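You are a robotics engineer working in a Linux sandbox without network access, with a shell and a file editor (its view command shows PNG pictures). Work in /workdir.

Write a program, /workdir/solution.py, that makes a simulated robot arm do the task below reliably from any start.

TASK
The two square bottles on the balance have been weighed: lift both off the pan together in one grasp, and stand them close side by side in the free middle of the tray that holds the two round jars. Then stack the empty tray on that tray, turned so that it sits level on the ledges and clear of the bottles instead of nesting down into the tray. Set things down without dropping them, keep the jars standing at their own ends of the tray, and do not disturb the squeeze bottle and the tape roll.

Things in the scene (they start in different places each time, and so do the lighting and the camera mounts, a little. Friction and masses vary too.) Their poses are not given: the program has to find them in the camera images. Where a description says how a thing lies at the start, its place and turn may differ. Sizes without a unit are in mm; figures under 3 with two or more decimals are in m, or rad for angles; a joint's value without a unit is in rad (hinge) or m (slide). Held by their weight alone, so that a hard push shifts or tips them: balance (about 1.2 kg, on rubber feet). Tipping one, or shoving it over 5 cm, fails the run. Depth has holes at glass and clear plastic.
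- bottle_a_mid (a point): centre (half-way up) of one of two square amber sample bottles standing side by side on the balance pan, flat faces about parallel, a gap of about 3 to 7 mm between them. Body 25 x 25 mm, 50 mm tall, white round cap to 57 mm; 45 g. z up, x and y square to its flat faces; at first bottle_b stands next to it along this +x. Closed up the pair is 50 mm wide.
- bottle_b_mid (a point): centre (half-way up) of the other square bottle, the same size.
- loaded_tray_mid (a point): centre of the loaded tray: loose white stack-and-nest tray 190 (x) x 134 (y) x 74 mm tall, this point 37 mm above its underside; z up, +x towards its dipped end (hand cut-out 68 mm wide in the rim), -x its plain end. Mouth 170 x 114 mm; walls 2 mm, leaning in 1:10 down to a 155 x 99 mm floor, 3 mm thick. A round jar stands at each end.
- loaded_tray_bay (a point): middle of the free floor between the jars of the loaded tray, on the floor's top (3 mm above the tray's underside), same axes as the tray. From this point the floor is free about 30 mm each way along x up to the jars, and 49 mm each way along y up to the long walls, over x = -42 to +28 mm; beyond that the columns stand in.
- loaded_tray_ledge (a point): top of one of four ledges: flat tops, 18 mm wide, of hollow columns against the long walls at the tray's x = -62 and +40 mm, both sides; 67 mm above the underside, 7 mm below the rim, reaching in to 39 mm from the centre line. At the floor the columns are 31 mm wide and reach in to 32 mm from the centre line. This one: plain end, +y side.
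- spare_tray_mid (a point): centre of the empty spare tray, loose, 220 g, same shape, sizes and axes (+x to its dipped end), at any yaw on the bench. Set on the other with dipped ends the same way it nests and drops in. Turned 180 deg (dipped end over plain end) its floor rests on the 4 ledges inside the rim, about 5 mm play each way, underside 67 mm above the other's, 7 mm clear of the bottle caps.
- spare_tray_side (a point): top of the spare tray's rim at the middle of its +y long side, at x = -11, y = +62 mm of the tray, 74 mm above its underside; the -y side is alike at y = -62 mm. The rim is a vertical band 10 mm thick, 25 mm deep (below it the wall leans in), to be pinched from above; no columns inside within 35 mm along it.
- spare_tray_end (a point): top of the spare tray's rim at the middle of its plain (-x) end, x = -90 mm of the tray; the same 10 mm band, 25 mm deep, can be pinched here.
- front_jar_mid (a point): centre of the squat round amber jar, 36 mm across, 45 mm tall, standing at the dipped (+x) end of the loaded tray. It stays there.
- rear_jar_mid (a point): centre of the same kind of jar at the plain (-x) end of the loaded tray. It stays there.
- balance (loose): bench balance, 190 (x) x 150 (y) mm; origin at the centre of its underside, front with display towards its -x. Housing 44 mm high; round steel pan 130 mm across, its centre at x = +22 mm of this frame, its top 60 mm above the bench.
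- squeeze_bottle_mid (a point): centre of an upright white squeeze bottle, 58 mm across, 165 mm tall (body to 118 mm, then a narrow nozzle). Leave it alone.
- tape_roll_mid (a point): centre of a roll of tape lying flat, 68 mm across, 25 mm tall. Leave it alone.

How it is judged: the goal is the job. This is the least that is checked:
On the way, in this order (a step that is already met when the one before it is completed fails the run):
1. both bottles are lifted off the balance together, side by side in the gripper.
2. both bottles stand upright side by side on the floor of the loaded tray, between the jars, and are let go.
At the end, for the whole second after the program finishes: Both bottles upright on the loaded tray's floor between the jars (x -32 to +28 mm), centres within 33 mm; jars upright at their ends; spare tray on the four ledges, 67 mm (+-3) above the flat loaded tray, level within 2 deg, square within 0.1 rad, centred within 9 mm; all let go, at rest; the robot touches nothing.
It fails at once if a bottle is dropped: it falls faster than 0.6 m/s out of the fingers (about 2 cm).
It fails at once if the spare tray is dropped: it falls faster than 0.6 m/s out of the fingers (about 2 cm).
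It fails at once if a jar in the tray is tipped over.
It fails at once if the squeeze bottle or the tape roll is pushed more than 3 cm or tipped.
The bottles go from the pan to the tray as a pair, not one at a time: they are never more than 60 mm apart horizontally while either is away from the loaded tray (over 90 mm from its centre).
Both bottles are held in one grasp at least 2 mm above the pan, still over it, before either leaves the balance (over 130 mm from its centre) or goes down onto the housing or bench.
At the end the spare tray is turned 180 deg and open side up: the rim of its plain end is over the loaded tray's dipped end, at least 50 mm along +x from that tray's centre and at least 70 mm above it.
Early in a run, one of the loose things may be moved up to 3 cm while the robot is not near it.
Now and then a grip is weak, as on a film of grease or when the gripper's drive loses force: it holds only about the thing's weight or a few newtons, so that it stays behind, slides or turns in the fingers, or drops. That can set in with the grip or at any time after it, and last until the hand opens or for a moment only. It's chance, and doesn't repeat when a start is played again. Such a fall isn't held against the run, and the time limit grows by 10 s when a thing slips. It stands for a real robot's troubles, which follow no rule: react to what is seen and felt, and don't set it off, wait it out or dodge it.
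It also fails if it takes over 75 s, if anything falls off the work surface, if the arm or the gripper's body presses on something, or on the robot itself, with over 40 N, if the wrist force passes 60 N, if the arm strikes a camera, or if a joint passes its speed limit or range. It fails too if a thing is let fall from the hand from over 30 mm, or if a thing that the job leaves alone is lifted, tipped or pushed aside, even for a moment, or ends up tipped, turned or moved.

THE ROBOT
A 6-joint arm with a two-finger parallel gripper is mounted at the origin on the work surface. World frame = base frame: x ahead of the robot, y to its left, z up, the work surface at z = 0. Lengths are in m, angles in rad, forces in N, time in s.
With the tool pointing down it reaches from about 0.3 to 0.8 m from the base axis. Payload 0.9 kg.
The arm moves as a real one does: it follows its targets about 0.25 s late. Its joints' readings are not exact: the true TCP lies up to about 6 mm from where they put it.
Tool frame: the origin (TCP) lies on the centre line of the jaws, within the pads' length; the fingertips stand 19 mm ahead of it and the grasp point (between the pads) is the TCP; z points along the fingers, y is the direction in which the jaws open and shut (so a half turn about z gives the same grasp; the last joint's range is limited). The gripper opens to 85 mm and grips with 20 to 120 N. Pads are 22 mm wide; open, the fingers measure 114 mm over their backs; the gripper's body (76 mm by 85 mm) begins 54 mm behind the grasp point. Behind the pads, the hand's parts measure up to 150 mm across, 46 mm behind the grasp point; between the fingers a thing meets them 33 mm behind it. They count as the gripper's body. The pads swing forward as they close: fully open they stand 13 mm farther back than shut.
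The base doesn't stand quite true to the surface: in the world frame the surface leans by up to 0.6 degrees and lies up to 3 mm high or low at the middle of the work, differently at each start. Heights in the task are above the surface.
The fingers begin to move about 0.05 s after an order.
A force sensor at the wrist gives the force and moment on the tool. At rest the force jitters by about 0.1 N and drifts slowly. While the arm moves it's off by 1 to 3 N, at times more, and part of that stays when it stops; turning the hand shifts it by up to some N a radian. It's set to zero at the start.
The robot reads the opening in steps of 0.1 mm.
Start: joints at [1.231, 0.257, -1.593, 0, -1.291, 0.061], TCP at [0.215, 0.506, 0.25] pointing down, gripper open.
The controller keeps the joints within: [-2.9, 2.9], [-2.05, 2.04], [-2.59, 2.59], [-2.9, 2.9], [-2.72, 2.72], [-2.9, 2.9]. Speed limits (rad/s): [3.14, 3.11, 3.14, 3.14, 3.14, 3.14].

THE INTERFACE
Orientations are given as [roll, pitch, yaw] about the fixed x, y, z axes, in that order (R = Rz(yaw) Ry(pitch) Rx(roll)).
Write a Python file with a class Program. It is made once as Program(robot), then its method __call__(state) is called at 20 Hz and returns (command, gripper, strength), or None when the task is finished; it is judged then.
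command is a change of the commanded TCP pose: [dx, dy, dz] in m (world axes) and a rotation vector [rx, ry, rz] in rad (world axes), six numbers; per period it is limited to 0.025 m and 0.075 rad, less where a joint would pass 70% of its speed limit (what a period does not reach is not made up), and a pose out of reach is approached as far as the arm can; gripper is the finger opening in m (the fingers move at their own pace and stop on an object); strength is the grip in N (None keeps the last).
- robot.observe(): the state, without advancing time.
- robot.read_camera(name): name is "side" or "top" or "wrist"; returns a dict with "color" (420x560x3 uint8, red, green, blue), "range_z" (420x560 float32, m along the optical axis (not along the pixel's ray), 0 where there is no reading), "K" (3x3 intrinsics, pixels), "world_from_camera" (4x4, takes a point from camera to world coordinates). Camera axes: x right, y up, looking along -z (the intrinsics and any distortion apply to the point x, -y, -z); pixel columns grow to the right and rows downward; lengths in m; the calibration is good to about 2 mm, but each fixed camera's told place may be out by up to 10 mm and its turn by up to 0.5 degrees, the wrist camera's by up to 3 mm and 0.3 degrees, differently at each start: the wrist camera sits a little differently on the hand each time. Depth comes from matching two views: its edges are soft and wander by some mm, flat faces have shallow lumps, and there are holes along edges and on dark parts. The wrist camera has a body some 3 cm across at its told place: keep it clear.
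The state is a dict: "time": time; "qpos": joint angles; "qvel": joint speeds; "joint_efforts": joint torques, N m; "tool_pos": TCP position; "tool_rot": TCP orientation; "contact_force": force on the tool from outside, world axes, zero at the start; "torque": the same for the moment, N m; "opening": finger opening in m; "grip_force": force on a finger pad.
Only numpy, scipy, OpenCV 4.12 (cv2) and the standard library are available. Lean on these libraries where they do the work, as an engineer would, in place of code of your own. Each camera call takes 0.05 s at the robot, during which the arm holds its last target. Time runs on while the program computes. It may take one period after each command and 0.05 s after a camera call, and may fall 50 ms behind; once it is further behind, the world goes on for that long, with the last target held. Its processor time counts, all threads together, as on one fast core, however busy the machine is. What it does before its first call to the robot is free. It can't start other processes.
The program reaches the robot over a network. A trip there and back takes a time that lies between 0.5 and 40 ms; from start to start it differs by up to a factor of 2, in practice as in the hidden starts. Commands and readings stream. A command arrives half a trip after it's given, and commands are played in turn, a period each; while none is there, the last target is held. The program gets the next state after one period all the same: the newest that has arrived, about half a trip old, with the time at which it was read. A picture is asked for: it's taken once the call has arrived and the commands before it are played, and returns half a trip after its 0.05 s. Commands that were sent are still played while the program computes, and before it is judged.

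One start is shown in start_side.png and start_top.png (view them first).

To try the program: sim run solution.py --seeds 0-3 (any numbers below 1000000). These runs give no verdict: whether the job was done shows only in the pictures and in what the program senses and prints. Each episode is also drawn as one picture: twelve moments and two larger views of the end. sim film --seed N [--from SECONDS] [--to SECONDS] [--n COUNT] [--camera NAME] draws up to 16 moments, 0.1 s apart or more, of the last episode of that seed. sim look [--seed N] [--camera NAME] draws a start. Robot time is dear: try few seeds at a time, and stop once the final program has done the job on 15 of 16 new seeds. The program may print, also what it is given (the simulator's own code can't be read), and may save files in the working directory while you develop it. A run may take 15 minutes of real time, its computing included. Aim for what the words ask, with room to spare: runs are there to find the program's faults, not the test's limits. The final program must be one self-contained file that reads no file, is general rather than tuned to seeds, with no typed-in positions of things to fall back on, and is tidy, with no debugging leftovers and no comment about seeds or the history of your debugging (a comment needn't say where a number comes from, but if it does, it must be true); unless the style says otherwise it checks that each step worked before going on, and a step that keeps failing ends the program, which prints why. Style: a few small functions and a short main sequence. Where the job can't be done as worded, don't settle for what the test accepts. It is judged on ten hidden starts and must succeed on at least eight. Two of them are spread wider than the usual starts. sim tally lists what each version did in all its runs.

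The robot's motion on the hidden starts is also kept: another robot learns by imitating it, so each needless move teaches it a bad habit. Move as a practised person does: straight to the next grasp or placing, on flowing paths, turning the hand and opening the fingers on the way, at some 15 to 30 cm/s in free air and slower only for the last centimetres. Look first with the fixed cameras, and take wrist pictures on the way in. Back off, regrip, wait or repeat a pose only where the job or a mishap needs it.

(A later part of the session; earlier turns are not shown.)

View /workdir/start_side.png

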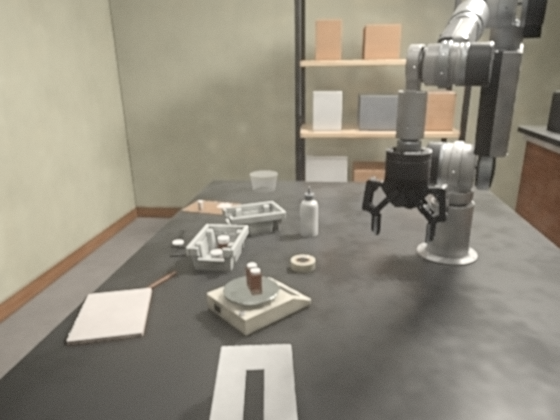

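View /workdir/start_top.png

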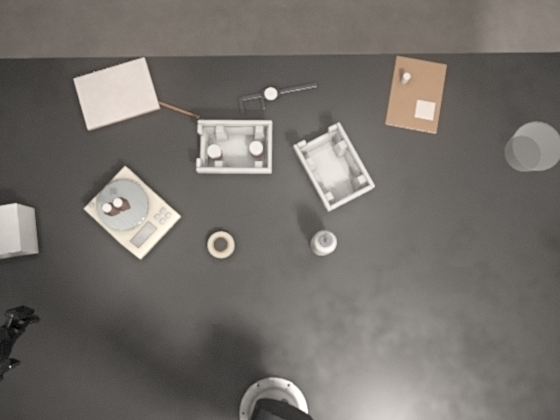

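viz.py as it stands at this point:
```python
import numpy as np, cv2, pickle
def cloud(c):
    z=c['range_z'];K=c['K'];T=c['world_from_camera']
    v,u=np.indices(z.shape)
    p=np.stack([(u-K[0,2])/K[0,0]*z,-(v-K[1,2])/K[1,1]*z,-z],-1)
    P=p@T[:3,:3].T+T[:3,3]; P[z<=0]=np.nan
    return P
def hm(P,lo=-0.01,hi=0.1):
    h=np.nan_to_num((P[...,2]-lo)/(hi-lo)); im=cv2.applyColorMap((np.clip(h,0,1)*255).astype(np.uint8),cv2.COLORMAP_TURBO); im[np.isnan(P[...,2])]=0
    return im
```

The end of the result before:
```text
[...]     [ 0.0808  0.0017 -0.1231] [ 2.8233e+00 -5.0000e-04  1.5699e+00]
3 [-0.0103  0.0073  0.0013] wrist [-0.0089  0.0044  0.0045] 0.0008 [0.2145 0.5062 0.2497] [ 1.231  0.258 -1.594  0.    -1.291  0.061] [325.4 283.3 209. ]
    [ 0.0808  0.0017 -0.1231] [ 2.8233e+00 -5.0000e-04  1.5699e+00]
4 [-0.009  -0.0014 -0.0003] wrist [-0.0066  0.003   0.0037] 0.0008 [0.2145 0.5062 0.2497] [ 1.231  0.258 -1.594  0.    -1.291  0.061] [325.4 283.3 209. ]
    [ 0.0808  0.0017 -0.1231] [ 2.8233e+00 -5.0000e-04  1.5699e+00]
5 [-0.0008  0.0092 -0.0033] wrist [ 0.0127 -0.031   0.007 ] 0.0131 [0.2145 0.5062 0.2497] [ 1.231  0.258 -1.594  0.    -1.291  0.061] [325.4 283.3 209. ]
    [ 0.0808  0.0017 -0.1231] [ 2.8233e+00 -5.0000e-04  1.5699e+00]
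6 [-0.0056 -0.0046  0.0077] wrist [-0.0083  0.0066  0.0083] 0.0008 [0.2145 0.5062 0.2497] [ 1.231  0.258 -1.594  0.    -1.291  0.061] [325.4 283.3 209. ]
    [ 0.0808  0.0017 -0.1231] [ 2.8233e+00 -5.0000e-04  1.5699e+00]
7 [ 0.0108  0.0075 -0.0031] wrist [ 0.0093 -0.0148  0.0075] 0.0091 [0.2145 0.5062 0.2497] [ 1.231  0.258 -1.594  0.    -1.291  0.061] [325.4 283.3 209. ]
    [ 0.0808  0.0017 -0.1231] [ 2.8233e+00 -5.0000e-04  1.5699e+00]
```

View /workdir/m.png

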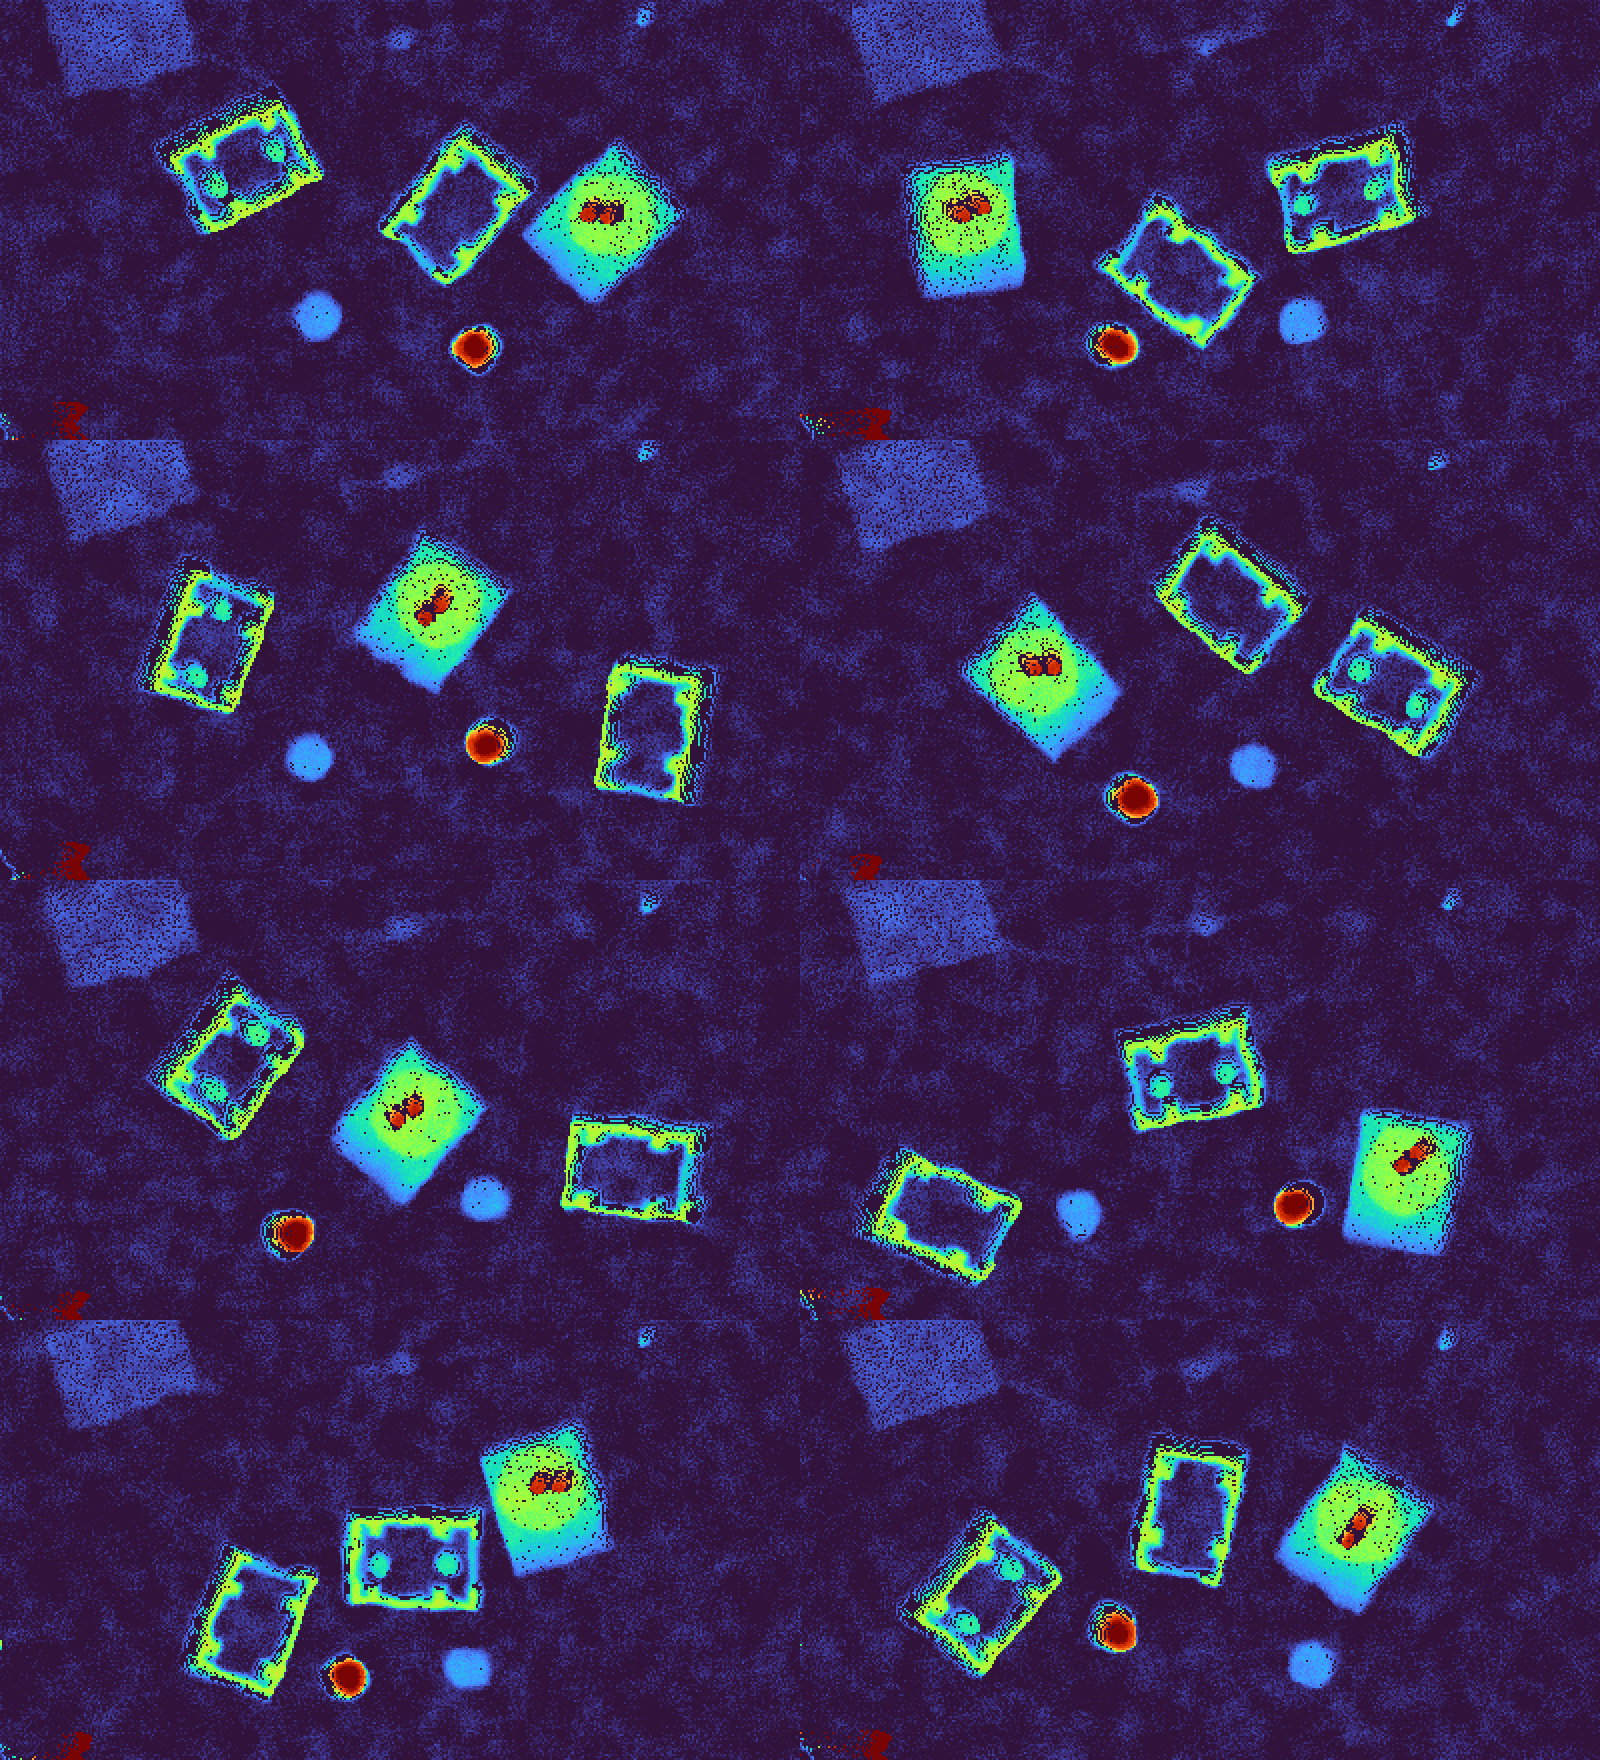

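```bash
cd /workdir; cat > survey.py <<'E'
import numpy as np, cv2
from scipy.spatial.transform import Rotation
CELL=.005; X0,Y0,NX,NY=0.1,-0.65,160,260
def cloud(c,step=1):
    z=c['range_z'][::step,::step];K=c['K'];T=c['world_from_camera']
    v,u=np.indices(z.shape)*step
    p=np.stack([(u-K[0,2])/K[0,0]*z,-(v-K[1,2])/K[1,1]*z,-z],-1)[z>0]
    return p@T[:3,:3].T+T[:3,3]
def rot2(a): return np.array([[np.cos(a),-np.sin(a)],[np.sin(a),np.cos(a)]])
def tray_h(x,y):
    ay=abs(y);h=np.zeros_like(x)
    ins=(abs(x)<.095)&(ay<.067)
    h[ins&(ay>.039)&((abs(x+.062)<.011)|(abs(x-.04)<.011))]=.067
    h[ins&((abs(x)>.083)|(ay>.055))]=.074
    h[ins&(x>.083)&(ay<.034)]=.045
    return h
g=(np.arange(49)-24)*CELL; GX,GY=np.meshgrid(g,g,indexing='ij')
ANG=np.radians(np.arange(0,360,5)); TPL=[]
for a in ANG:
    x,y=np.cos(a)*GX+np.sin(a)*GY,-np.sin(a)*GX+np.cos(a)*GY
    t=cv2.GaussianBlur(tray_h(x,y),(0,0),.8); m=(abs(x)<.105)&(abs(y)<.077)&(np.hypot(abs(x)-.05,y)>.025)
    TPL.append(((t-t[m].mean())*m/((t-t[m].mean())**2*m).sum()).astype(np.float32))
def survey(c):
    P=cloud(c); p=P[::23]; p=p[abs(p[:,2])<.03]
    A=np.c_[p[:,:2],np.ones(len(p))]; m=np.ones(len(p),bool)
    for t in (.01,.006,.004,.004):
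        pl=np.linalg.lstsq(A[m],p[m,2],rcond=None)[0]; m=abs(A@pl-p[:,2])<t
    h=P[:,2]-P[:,:2]@pl[:2]-pl[2]
    ij=np.round((P[:,:2]-(X0,Y0))/CELL).astype(int); ok=(ij>=0).all(1)&(ij<(NX,NY)).all(1)
    H=np.zeros((NX,NY),np.float32); np.maximum.at(H,tuple(ij[ok].T),h[ok].astype(np.float32))
    Hc=np.where(H>.09,0,H)
    S=np.array([cv2.matchTemplate(Hc,t,cv2.TM_CCORR) for t in TPL])
    trays=[]
    for n in range(3):
        k,i,j=np.unravel_index(S.argmax(),S.shape); xy=np.array([X0,Y0])+(np.array([i,j])+24)*CELL
        jar=[H[tuple(np.round((xy+rot2(ANG[k])@[s*.052,0]-(X0,Y0))/CELL).astype(int))] for s in (1,-1)]
        trays.append((xy,ANG[k],S[k,i,j],S[np.arange(k+34,k+39)%72,max(i-2,0):i+3,max(j-2,0):j+3].max(),np.round(jar,3)))
        S[:,max(i-18,0):i+19,max(j-18,0):j+19]=-9
    disc=(np.hypot(GX,GY)<.063).astype(np.float32)
    s=cv2.filter2D(((H>.052)&(H<.125)).astype(np.float32)*.5+(abs(H-.06)<.008).astype(np.float32)*.5,-1,disc/disc.sum())
    i,j=np.unravel_index(s.argmax(),s.shape); pan=np.array([X0+i*CELL,Y0+j*CELL])
    q=P[(np.hypot(*(P[:,:2]-pan).T)<.065)&(h>.1)&(h<.13)]
    w,v=np.linalg.eigh(np.cov(q[:,:2].T))
    return dict(pl=pl,H=H,trays=trays,pan=pan,ps=s.max(),pair=q[:,:2].mean(0),pyaw=np.arctan2(v[1,1],v[0,1]),n=len(q))
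E
python3 -c "
from survey import *
import pickle,time
cv2.setNumThreads(1)
for k in range(8):
    d=pickle.load(open(f'data/s{k}.pkl','rb'))
    t=time.process_time();s=survey(d['top']);print(k,round(time.process_time()-t,3),s['pan'],s['ps'],s['pair'].round(3),round(s['pyaw'],2),s['n'])
    for t in s['trays']: print('   ',t[0].round(3),np.round(t[1:4],2),t[4])
"
```

```text
0 0.674 [ 0.575 -0.315] 0.8802817 [ 0.577 -0.293] 1.45 105
    [0.65 0.23] [2.01 0.88 0.69] [0.052 0.051]
    [ 0.585 -0.085] [2.44 0.83 0.69] [0.005 0.001]
    [ 0.515 -0.18 ] [2.53 0.38 0.32] [0.005 0.038]
1 0.574 [0.58  0.355] 0.8712273 [0.584 0.34 ] 1.91 103
    [ 0.605 -0.215] [1.83 0.87 0.72] [0.046 0.05 ]
    [0.485 0.03 ] [0.87 0.86 0.67] [0.01  0.002]
    [ 0.565 -0.1  ] [5.15 0.38 0.31] [0.047 0.007]
2 0.463 [ 0.655 -0.06 ] 0.88531184 [ 0.642 -0.049] 2.34 105
    [0.595 0.28 ] [5.93 0.91 0.72] [0.049 0.051]
    [ 0.46 -0.37] [2.97 0.89 0.69] [0.004 0.005]
    [0.63  0.395] [6.02 0.34 0.31] [0.001 0.005]
3 0.463 [0.55  0.245] 0.8873239 [0.558 0.231] 1.59 98
    [ 0.53  -0.285] [1.05 0.9  0.72] [0.053 0.053]
    [ 0.655 -0.045] [4.01 0.88 0.69] [0.005 0.   ]
    [ 0.585 -0.165] [1.22 0.37 0.36] [0.033 0.012]
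4 0.461 [ 0.55  -0.025] 0.89939636 [ 0.549 -0.01 ] 2.19 94
    [0.625 0.245] [5.67 0.85 0.65] [0.052 0.05 ]
    [ 0.465 -0.345] [4.63 0.81 0.68] [0.004 0.01 ]
    [0.555 0.15 ] [5.59 0.34 0.33] [0.005 0.006]
5 0.485 [ 0.46 -0.31] 0.8953722 [ 0.481 -0.314] 2.28 106
    [0.395 0.38 ] [4.28 0.93 0.72] [0.005 0.006]
    [0.605 0.015] [1.75 0.87 0.7 ] [0.042 0.047]
    [0.285 0.43 ] [4.28 0.32 0.31] [0.003 0.002]
6 0.456 [ 0.645 -0.215] 0.88531184 [ 0.65  -0.221] 1.57 101
    [0.445 0.22 ] [5.93 0.9  0.76] [0.006 0.003]
    [ 0.535 -0.02 ] [4.71 0.86 0.65] [0.049 0.048]
    [ 0.535 -0.145] [1.57 0.39 0.36] [0.013 0.03 ]
7 0.477 [ 0.6   -0.235] 0.8923541 [ 0.582 -0.23 ] 2.58 97
    [0.605 0.015] [2.97 0.9  0.73] [0.005 0.006]
    [0.485 0.315] [5.59 0.88 0.71] [0.046 0.049]
    [ 0.59 -0.1 ] [2.97 0.36 0.34] [0.005 0.005]
```

```bash
cd /workdir; cat survey.py > probe1.py; cat >> probe1.py <<'E'
import pickle, collections
def wrap(a): return (a+np.pi)%(2*np.pi)-np.pi
class Program:
    def __init__(s, robot):
        s.r=robot; s.gen=s.main(); s.log=[]; s.pics=[]; s.grip=.085
    def __call__(s, st):
        s.st=st
        c=next(s.gen,None)
        s.log.append((st,s.cmd.copy()))
        if c is None:
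            pickle.dump(dict(log=s.log,pics=s.pics,top=s.top,sv=s.sv),open(f'/workdir/data/p{s.id}.pkl','wb'))
        return c
    def tick(s):
        s.hist.append(s.car.copy()); new=np.mean(s.hist,0); d=new-s.cmd; s.cmd=new
        yield np.r_[d[:3],0,0,d[3]],s.grip,None
    def move(s,goal,v=.25,pic=0,tag=''):
        k=0
        while True:
            d=goal-s.car; n=max(np.linalg.norm(d[:3])/v,abs(d[3])/1.2)/.05
            s.car=s.car+d/max(n,1)
            yield from s.tick(); k+=1
            if pic and k%pic==0: s.snap(tag)
            if n<=1: return
    def wait(s,n):
        for _ in range(n): yield from s.tick()
    def snap(s,tag): s.pics.append((tag,s.st,s.r.read_camera('wrist')))
    def main(s):
        s.top=s.r.read_camera('top'); s.id='%d'%(abs(s.top['world_from_camera'][0,3])*1e5); print(s.id)
        s.sv=sv=survey(s.top)
        s.cmd=np.r_[s.st['tool_pos'],s.st['tool_rot'][2]]; s.car=s.cmd.copy(); s.hist=collections.deque([s.cmd]*7,7)
        T=[(sv['pair'],sv['pyaw']-np.pi/2,.15,'pair')]+[(t[0],t[1],.125,'L' if t[4].min()>.03 else 'S') for t in sv['trays'][:2]]
        T.sort(key=lambda t:-t[0][1])
        for xy,yaw,z,tag in T:
            az=np.arctan2(xy[1],xy[0]); yaw=az+wrap(2*(yaw-az))/2
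            if tag=='S': xy=xy+rot2(yaw)@[0,.062]; s.grip=.04
            else: s.grip=.075 if tag=='pair' else .05
            yield from s.move(np.r_[xy,.23,yaw],pic=10,tag=tag+'in')
            yield from s.wait(15); s.snap(tag+'hi')
            yield from s.move(np.r_[xy,z,yaw],v=.15,pic=5,tag=tag+'down')
            yield from s.wait(15); s.snap(tag+'lo')
            yield from s.move(np.r_[xy,.23,yaw])
E
sim run probe1.py --seeds 0-1; ls data pics
```

```text
seed 0: ran (14.63 s, 0.06 s of it while the program computed)
  peaks (forces smoothed over 0.04 s; joint_speed as a share of its limit): {'wrist_N': 1.15, 'joint_speed': 0.29}
  printed:
    35816
seed 1: ran (14.27 s, 0.05 s of it while the program computed)
  peaks (forces smoothed over 0.04 s; joint_speed as a share of its limit): {'wrist_N': 1.12, 'joint_speed': 0.39}
  printed:
    34572
seed 0 drawn, picture: /workdir/pics/film_10_0.png
seed 1 drawn, picture: /workdir/pics/film_10_1.png
2 run
data:
p34572.pkl
p35816.pkl
s0.pkl
s1.pkl
s2.pkl
s3.pkl
s4.pkl
s5.pkl
s6.pkl
s7.pkl

pics:
film_10_0.png
film_10_1.png
look_1.png
look_2.png
look_3.png
look_4.png
```

```bash
cd /workdir; cat > t2.py <<'E'
from viz import *
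import sys
d=pickle.load(open(sys.argv[1],'rb'))
print([(t,round(s['time'],2)) for t,s,c in d['pics']])
rows=[]
for t,s,c in d['pics']:
    if t[-2:] in('hi','lo'): rows.append(np.hstack([c['color'][...,::-1],hm(cloud(c),-.01,.13)]))
cv2.imwrite('m.png',np.vstack([np.hstack(rows[i:i+2]) for i in (0,2,4)]))
for st,c in d['log'][:60]: print(round(st['time'],3),(st['tool_pos']*1e3).round(1),(c[:3]*1e3).round(1),st['contact_force'].round(2),round(st['opening'],4))
E
python3 t2.py data/p35816.pkl
```

View /workdir/m.png

View /workdir/pics/film_10_0.png

```text
[('Lin', 0.62), ('Lin', 1.18), ('Lin', 1.75), ('Lin', 2.32), ('Lhi', 3.23), ('Ldown', 3.55), ('Ldown', 3.86), ('Llo', 4.87), ('Sin', 5.88), ('Sin', 6.43), ('Shi', 7.34), ('Sdown', 7.65), ('Sdown', 7.96), ('Slo', 8.97), ('pairin', 9.99), ('pairin', 10.56), ('pairhi', 11.43), ('pairdown', 11.74), ('pairdown', 12.06), ('pairlo', 12.92)]
0.0 [214.5 506.2 249.7] [216.  505.2 249.7] [0. 0. 0.] 0.0854
0.167 [214.5 506.2 249.7] [219.  503.3 249.5] [0.11 0.04 0.02] 0.0854
0.217 [214.5 506.2 249.7] [223.5 500.4 249.3] [-0.06  0.07 -0.13] 0.0809
0.267 [214.5 506.2 249.7] [229.5 496.6 249.1] [-0.01 -0.18 -0.14] 0.0744
0.317 [214.7 506.1 249.7] [237.1 491.8 248.7] [-0.63  0.04  0.36] 0.0675
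0.367 [216.  505.5 249.9] [246.1 486.1 248.3] [-0.96  1.03  0.23] 0.0602
0.417 [218.5 504.3 250.2] [256.7 479.4 247.8] [-1.21  0.45 -0.09] 0.0528
0.467 [222.3 501.8 250.2] [267.2 472.7 247.3] [-0.59  0.36 -0.28] 0.0501
0.517 [227.4 498.5 250. ] [277.8 466.  246.9] [-0.15  0.62 -0.84] 0.05
0.567 [233.9 494.5 249.7] [288.3 459.3 246.4] [ 0.15  1.34 -1.84] 0.05
0.617 [241.5 489.8 249.4] [298.9 452.7 245.9] [-0.62  0.62 -0.65] 0.05
0.733 [262.2 477.1 248.6] [309.4 446.  245.4] [ 0.73 -1.31 -0.28] 0.05
0.783 [270.2 472.  248.3] [320.  439.3 245. ] [ 0.58 -0.46  0.21] 0.05
0.833 [277.5 467.3 247.9] [330.5 432.6 244.5] [ 0.26 -1.15  0.29] 0.05
0.883 [285.  462.6 247.6] [341.1 425.9 244. ] [ 0.83 -1.33 -0.71] 0.05
0.933 [293.2 457.4 247.4] [351.6 419.2 243.5] [ 1.73 -1.16 -1.64] 0.05
0.983 [302.1 451.8 247.4] [362.2 412.5 243. ] [ 1.55 -1.57 -1.22] 0.05
1.033 [311.4 445.7 247.4] [372.7 405.8 242.6] [ 2.97 -0.19  0.96] 0.05
1.083 [321.  439.1 247.3] [383.2 399.1 242.1] [2.77 0.04 0.76] 0.05
1.133 [330.6 432.1 246.8] [393.8 392.5 241.6] [ 3.78 -0.93 -0.55] 0.05
1.183 [340.5 425.3 246.2] [404.3 385.8 241.1] [ 3.86 -2.51 -0.11] 0.05
1.3 [364.3 410.2 245.1] [414.9 379.1 240.7] [ 3.13 -3.12 -0.41] 0.05
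1.35 [373.  404.5 244.5] [425.4 372.4 240.2] [ 4.02 -2.22 -1.81] 0.05
1.4 [380.7 399.5 244.1] [436.  365.7 239.7] [ 4.28 -1.49 -0.73] 0.05
1.45 [388.5 394.6 243.9] [446.5 359.  239.2] [ 4.07 -4.51 -0.3 ] 0.05
1.5 [397.1 389.5 243.6] [457.1 352.3 238.7] [ 4.71 -2.2  -0.17] 0.05
1.55 [406.2 384.1 243.3] [467.6 345.6 238.3] [ 4.33 -2.87  0.17] 0.05
1.6 [415.9 378.4 243. ] [478.2 338.9 237.8] [ 4.8  -2.91  0.23] 0.05
1.65 [426.1 372.4 242.5] [488.7 332.3 237.3] [ 5.22 -3.45  0.98] 0.05
1.7 [436.3 366.2 242.1] [499.3 325.6 236.8] [ 4.91 -4.77 -0.25] 0.05
1.75 [446.5 359.7 241.7] [509.8 318.9 236.4] [ 4.82 -4.13 -0.64] 0.05
1.867 [470.5 344.6 240.6] [520.4 312.2 235.9] [ 6.38 -6.49 -0.04] 0.05
1.917 [479.1 338.8 239.9] [530.9 305.5 235.4] [ 6.69 -6.61  0.32] 0.05
1.967 [486.8 333.7 239.5] [541.5 298.8 234.9] [ 6.13 -7.48 -0.49] 0.05
2.017 [494.6 328.8 239.3] [552.  292.1 234.4] [ 4.9  -6.93  0.08] 0.05
2.067 [503.1 323.6 239.2] [562.6 285.4 234. ] [ 5.04 -7.81 -0.64] 0.05
2.117 [512.2 318.  239. ] [573.1 278.7 233.5] [ 4.   -7.72  1.04] 0.05
2.167 [521.7 312.1 238.7] [583.7 272.1 233. ] [ 4.11 -7.67 -0.65] 0.05
2.217 [531.6 305.9 238.3] [594.2 265.4 232.5] [ 3.38 -9.15  0.22] 0.05
2.267 [541.8 299.5 237.9] [604.8 258.7 232. ] [ 4.44 -7.69  0.77] 0.05
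2.317 [552.  293.1 237.4] [615.3 252.  231.6] [ 3.98 -7.3   1.7 ] 0.05
2.433 [576.  277.9 236.3] [624.8 246.  231.1] [ 5.37 -9.44 -1.1 ] 0.05
2.483 [584.7 272.1 235.5] [632.8 240.9 230.8] [  4.02 -10.42  -0.72] 0.05
2.533 [592.3 267.  235. ] [639.2 236.8 230.5] [  1.43 -10.37   0.13] 0.05
2.583 [600.  262.1 234.9] [644.2 233.7 230.3] [  3.42 -10.14   0.1 ] 0.05
2.633 [608.  257.2 234.8] [647.6 231.5 230.1] [  3.75 -10.75  -0.03] 0.05
2.683 [615.9 252.2 234.6] [649.6 230.3 230. ] [  3.4  -10.76  -0.95] 0.05
2.733 [623.2 247.5 234.1] [650. 230. 230.] [  4.42 -10.24  -1.58] 0.05
2.783 [629.8 243.1 233.6] [650. 230. 230.] [  4.82 -11.07  -1.69] 0.05
2.833 [635.3 239.4 233. ] [650. 230. 230.] [  3.72 -10.66  -0.17] 0.05
2.883 [639.6 236.4 232.6] [650. 230. 230.] [ 3.590e+00 -1.227e+01  1.000e-02] 0.05
2.933 [642.8 234.2 232.3] [650. 230. 230.] [  3.49 -11.07  -0.08] 0.05
2.983 [645.  232.8 232.1] [650. 230. 230.] [  2.96 -11.92   0.04] 0.05
3.033 [646.6 232.  231.9] [650. 230. 230.] [  3.31 -11.88   0.25] 0.05
3.083 [647.6 231.5 231.7] [650. 230. 230.] [  3.4  -11.04  -0.07] 0.05
3.133 [648.3 231.3 231.5] [650. 230. 230.] [  2.72 -11.59  -0.45] 0.05
3.183 [648.8 231.1 231.4] [650. 230. 230.] [  2.71 -11.81  -0.42] 0.05
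3.233 [649.1 231.  231.2] [650.  230.  228.9] [  2.78 -11.81  -0.4 ] 0.05
3.35 [649.6 230.8 231. ] [650.  230.  226.8] [  2.51 -11.71   0.18] 0.05
3.4 [649.7 230.7 230.9] [650.  230.  223.6] [  2.38 -11.62   0.12] 0.05
```

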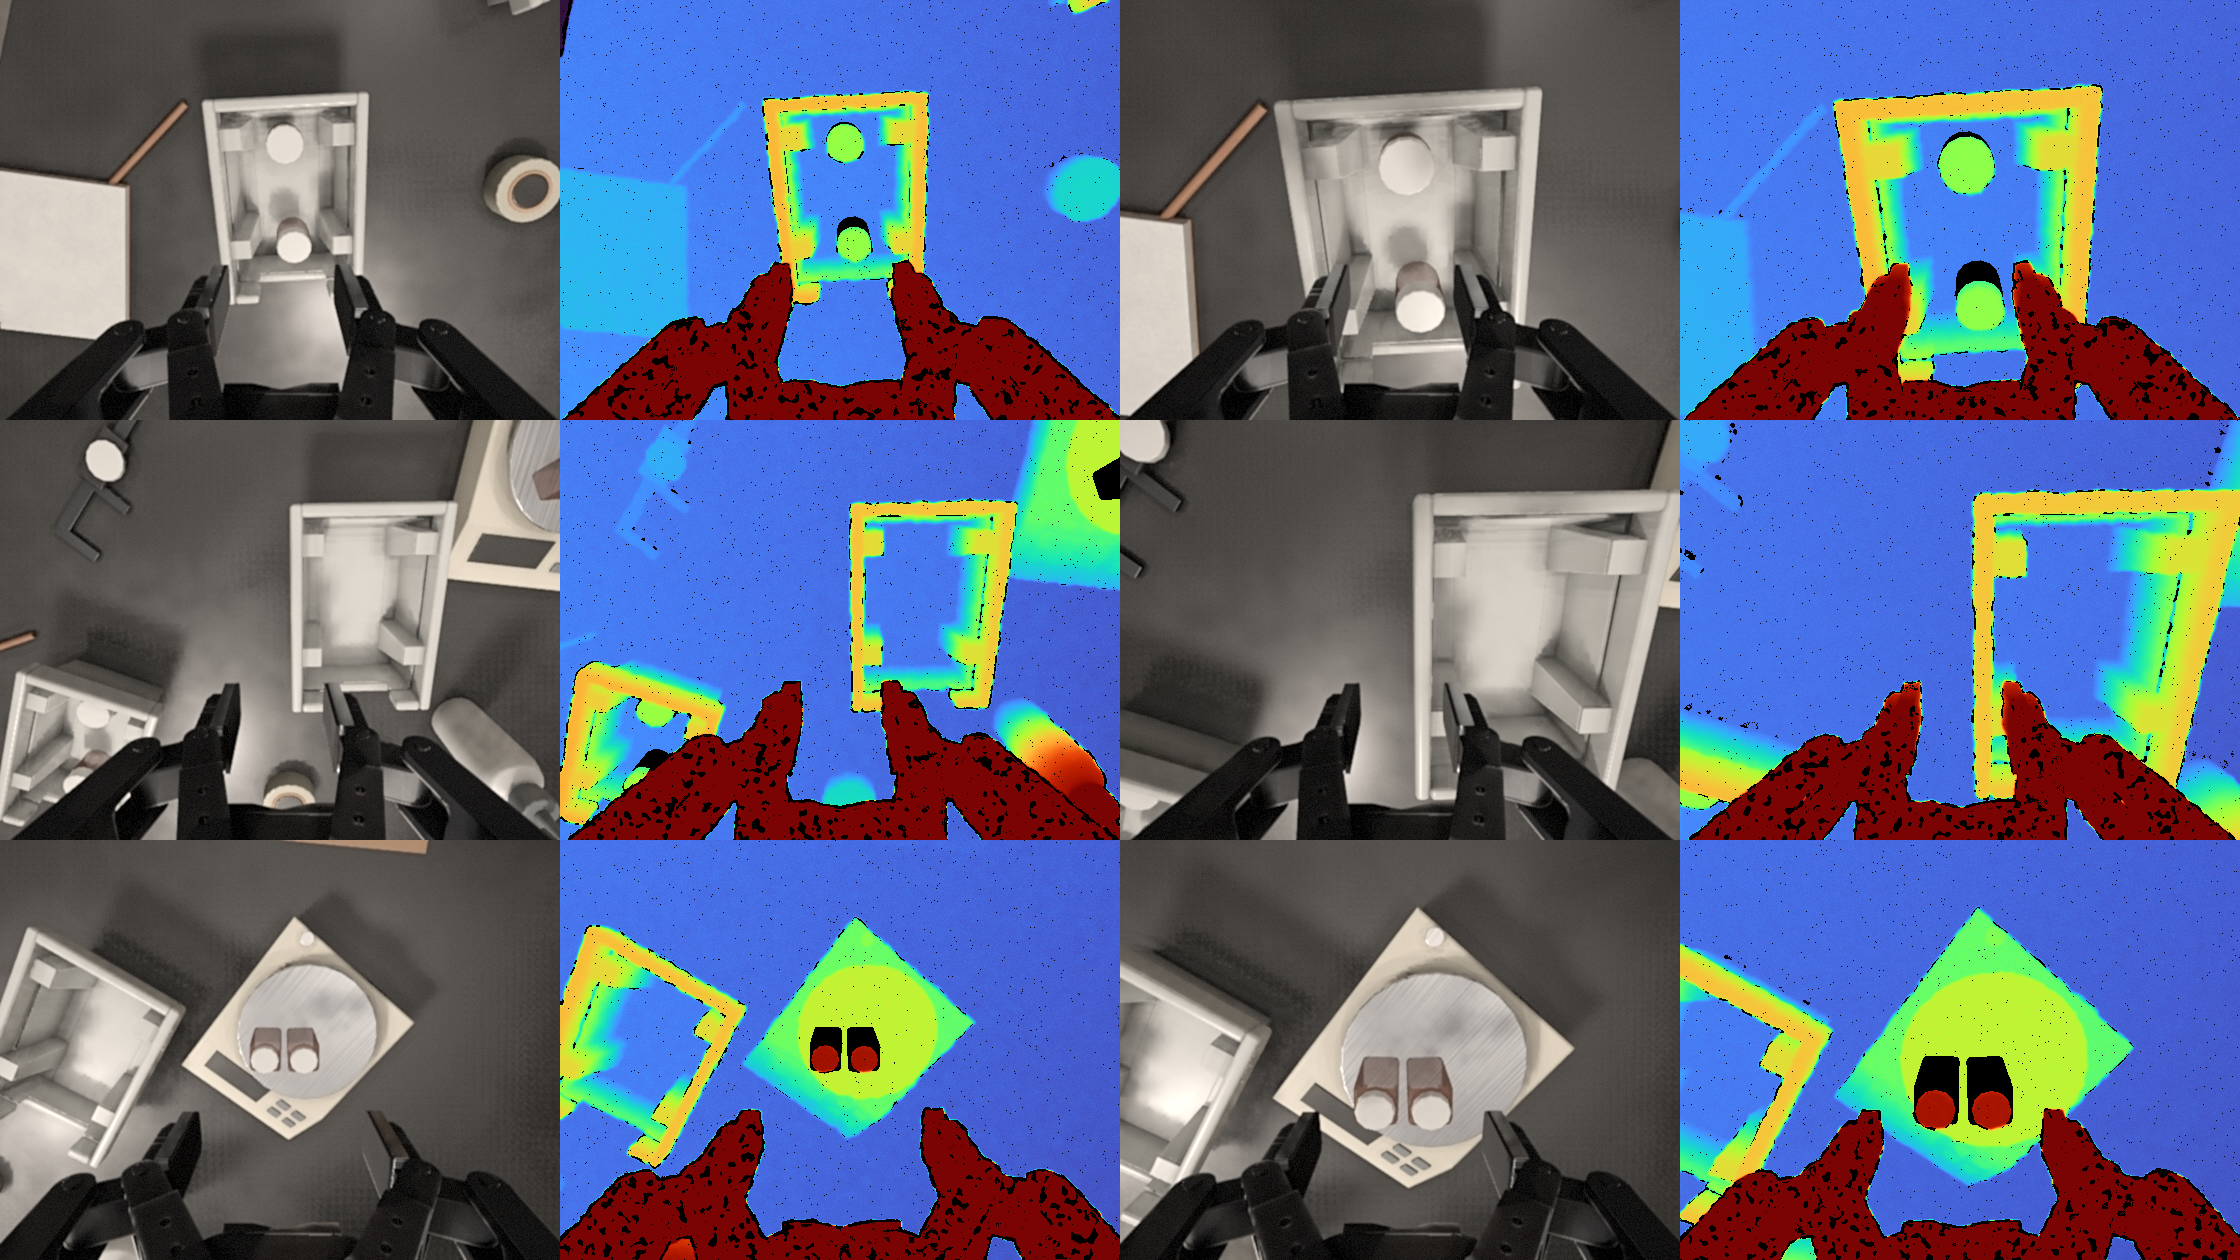

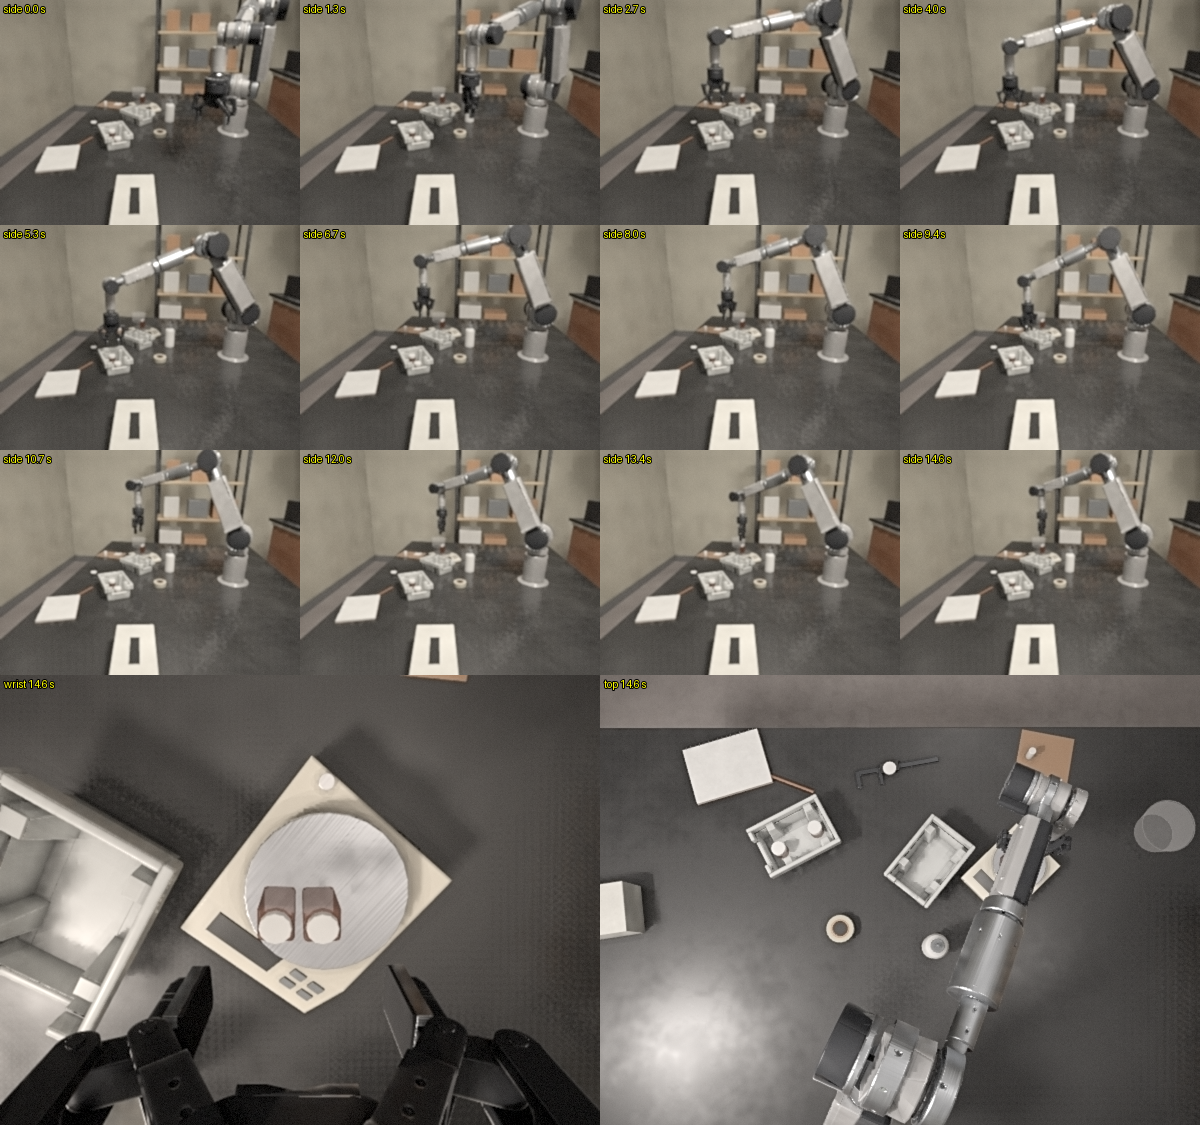

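```bash
cd /workdir; cat > t3.py <<'E'
from survey import *
import pickle,sys,time
from scipy.optimize import least_squares
np.set_printoptions(suppress=True,linewidth=170)
def T6(p):
    T=np.eye(4);T[:3,:3]=Rotation.from_euler('xyz',p[3:]).as_matrix();T[:3,3]=p[:3];return T
def loc(T,P): return (P-T[:3,3])@T[:3,:3]
def fit(P,T):
    for wxy,wz in ((.03,.012),(.02,.008),(.012,.004),(.009,.003),(.008,.002),(.008,.002)):
        q=loc(T,P); ex,ey=abs(q[:,0])-.09,abs(q[:,1])-.062
        end=ex>ey; e=np.maximum(ex,ey)
        m=(abs(e)<wxy)&(abs(q[:,2])<wz)&(abs(ex-ey)>.008)&~(end&(q[:,0]>0)&(abs(q[:,1])<.038))
        q,end,e=q[m],end[m],e[m]
        n=np.c_[np.sign(q[:,0])*end,np.sign(q[:,1])*~end]
        A=np.c_[n,n[:,1]*q[:,0]-n[:,0]*q[:,1]]
        a=np.linalg.lstsq(A,e,rcond=None)[0]
        B=np.c_[np.ones(len(q)),q[:,1],-q[:,0]]; b=np.linalg.lstsq(B,q[:,2],rcond=None)[0]
        T=T@T6([a[0],a[1],b[0],b[1],b[2],a[2]])
    r=e-A@a
    sides=[(r[(n==v).all(1)].mean()*1e3 if (n==v).all(1).any() else 0) for v in ((1,0),(-1,0),(0,1),(0,-1))]
    return T,len(q),np.round(sides,1)
if __name__=='__main__':
  ims=[]
  for f in sys.argv[1:]:
    d=pickle.load(open(f,'rb')); sv=d['sv']
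    for t in sv['trays'][:2]:
        tag='L' if t[4].min()>.03 else 'S'
        print(tag,t[0],np.degrees(t[1]))
        for g,s,c in d['pics']:
            if g[0]!=tag: continue
            P=cloud(c,2); T=T6([*t[0],.074+t[0]@sv['pl'][:2]+sv['pl'][2],0,0,t[1]])
            P=P[abs(P[:,2]-T[2,3])<.02]
            try: T,n,sd=fit(P,T)
            except Exception as e: print(g,e); continue
            print(g.ljust(6),(T[:3,3]*1e3).round(1),np.degrees(Rotation.from_matrix(T[:3,:3]).as_euler('xyz')).round(2),n,sd)
            if g[-2:]=='lo' or g[-2:]=='hi':
                q=loc(T,cloud(c))*1e3; q=q[(abs(q[:,0])<110)&(abs(q[:,1])<80)&(q[:,2]<10)]
                im=np.zeros((720,660,3),np.uint8); col=cv2.applyColorMap(np.clip((q[:,2]+80)*3,0,255).astype(np.uint8),cv2.COLORMAP_TURBO)[:,0]
                im[((q[:,1]+80)*3).astype(int),((q[:,0]+110)*3).astype(int)]=col
                m=abs(q[:,0]+11)<25
                im[np.clip(480+(-q[m,2])*3,0,719).astype(int),((q[m,1]+110)*3).astype(int)]=col[m]
                cv2.rectangle(im,(45,39),(615,441),(255,255,255));cv2.rectangle(im,(75,69),(585,411),(255,255,255))
                ims.append(im)
  cv2.imwrite('m.png',np.vstack([np.hstack(ims[:2]),np.hstack(ims[2:4])]))
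E
python3 t3.py data/p35816.pkl data/p34572.pkl
```

View /workdir/m.png

```text
L [0.65 0.23] 115.0
Lin    [650.  230.   78.3] [  0.   0. 115.] 0 [0 0 0 0]
Lin    [621.2 257.7  78.7] [ -9.63  -2.74 154.34] 22 [0. 0. 0. 0.]
Lin    [628.8 235.1  52.1] [ 28.6   -0.45 117.9 ] 374 [ 0.  0. -0.  0.]
Lin    [638.8 233.3  83. ] [ -0.6   -0.52 118.69] 934 [-0.   0.  -1.2 -1.5]
Lhi    [639.1 235.8  82.9] [ -0.62  -0.11 117.9 ] 987 [-2.4 -0.2 -1.5 -1.8]
Ldown  [638.9 235.8  82.8] [ -0.72  -0.13 118.01] 1020 [-2.6 -0.2 -1.6 -1.7]
Ldown  [639.1 235.9  82.8] [ -0.73  -0.15 117.65] 1098 [-3.1 -0.2 -1.5 -1.6]
Llo    [638.8 235.9  82.3] [ -0.72  -0.34 117.67] 2245 [ 0.   0.  -1.4 -1.8]
S [ 0.585 -0.085] 140.0
Sin    [592.7 -68.8 119.6] [ 49.25   5.94 143.49] 81 [-0.  0.  0. -0.]
Sin    [580.3 -93.2  78.4] [ -1.72  -0.4  140.91] 764 [ 0.   0.  -2.  -1.2]
Shi    [578.5 -93.7  80. ] [ -1.04   0.41 140.81] 1024 [-3.3 -0.4 -1.5 -1.4]
Sdown  [578.5 -93.8  80. ] [ -0.92   0.33 141.11] 1103 [-2.7 -0.3 -1.3 -1.4]
Sdown  [578.6 -93.9  80. ] [ -0.98   0.24 140.93] 1304 [-3.  -0.4 -1.3 -1.4]
Slo    [578.2 -93.8  79.3] [ -1.     0.25 140.82] 2869 [-3.5 -0.1 -1.3 -1.4]
L [ 0.53  -0.285] 59.99999999999999
Lin    [ 528.8 -287.5   61.6] [ 7.44 -4.04 52.44] 56 [ 0.   0.  -0.2 -0.7]
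Lin    [ 537.3 -291.4   73.4] [ 0.48 -1.6  60.08] 286 [-0.   0.  -1.1 -1.3]
Lhi    [ 537.2 -292.1   75.6] [ 0.24  0.04 58.73] 900 [-1.3 -0.6 -1.2 -1.2]
Ldown  [ 537.3 -292.    75.6] [ 0.21  0.01 58.71] 918 [-1.2 -0.5 -1.1 -1.1]
Ldown  [ 537.2 -291.9   75.7] [ 0.23 -0.03 58.5 ] 1029 [-1.4 -0.7 -1.2 -1.2]
Llo    [ 536.9 -291.5   74.7] [ 0.24 -0.79 58.18] 1630 [-1.6 -2.3 -1.2 -1.2]
S [ 0.655 -0.045] 230.0
Sin    [680.  -57.6  70.6] [  -1.67    1.42 -130.97] 442 [ 0.  0.  0. -0.]
Sin    [681.5 -59.1  73.3] [  -0.86    0.61 -129.72] 1011 [-1.1 -0.1 -0.7 -0.6]
Shi    [681.5 -60.9  73.8] [  -0.81    0.48 -129.7 ] 966 [-3.5 -0.1 -0.6 -0.6]
Sdown  [681.4 -60.8  73.8] [  -0.85    0.44 -129.77] 948 [-1.8 -0.1 -0.7 -0.7]
Sdown  [681.3 -60.9  73.8] [  -0.58    0.48 -130.07] 1147 [-1.8 -0.1 -0.7 -0.7]
Slo    [680.  -60.3  71.8] [  -1.81    1.43 -131.33] 1746 [-3.5 -0.1 -2.2 -1.3]
```

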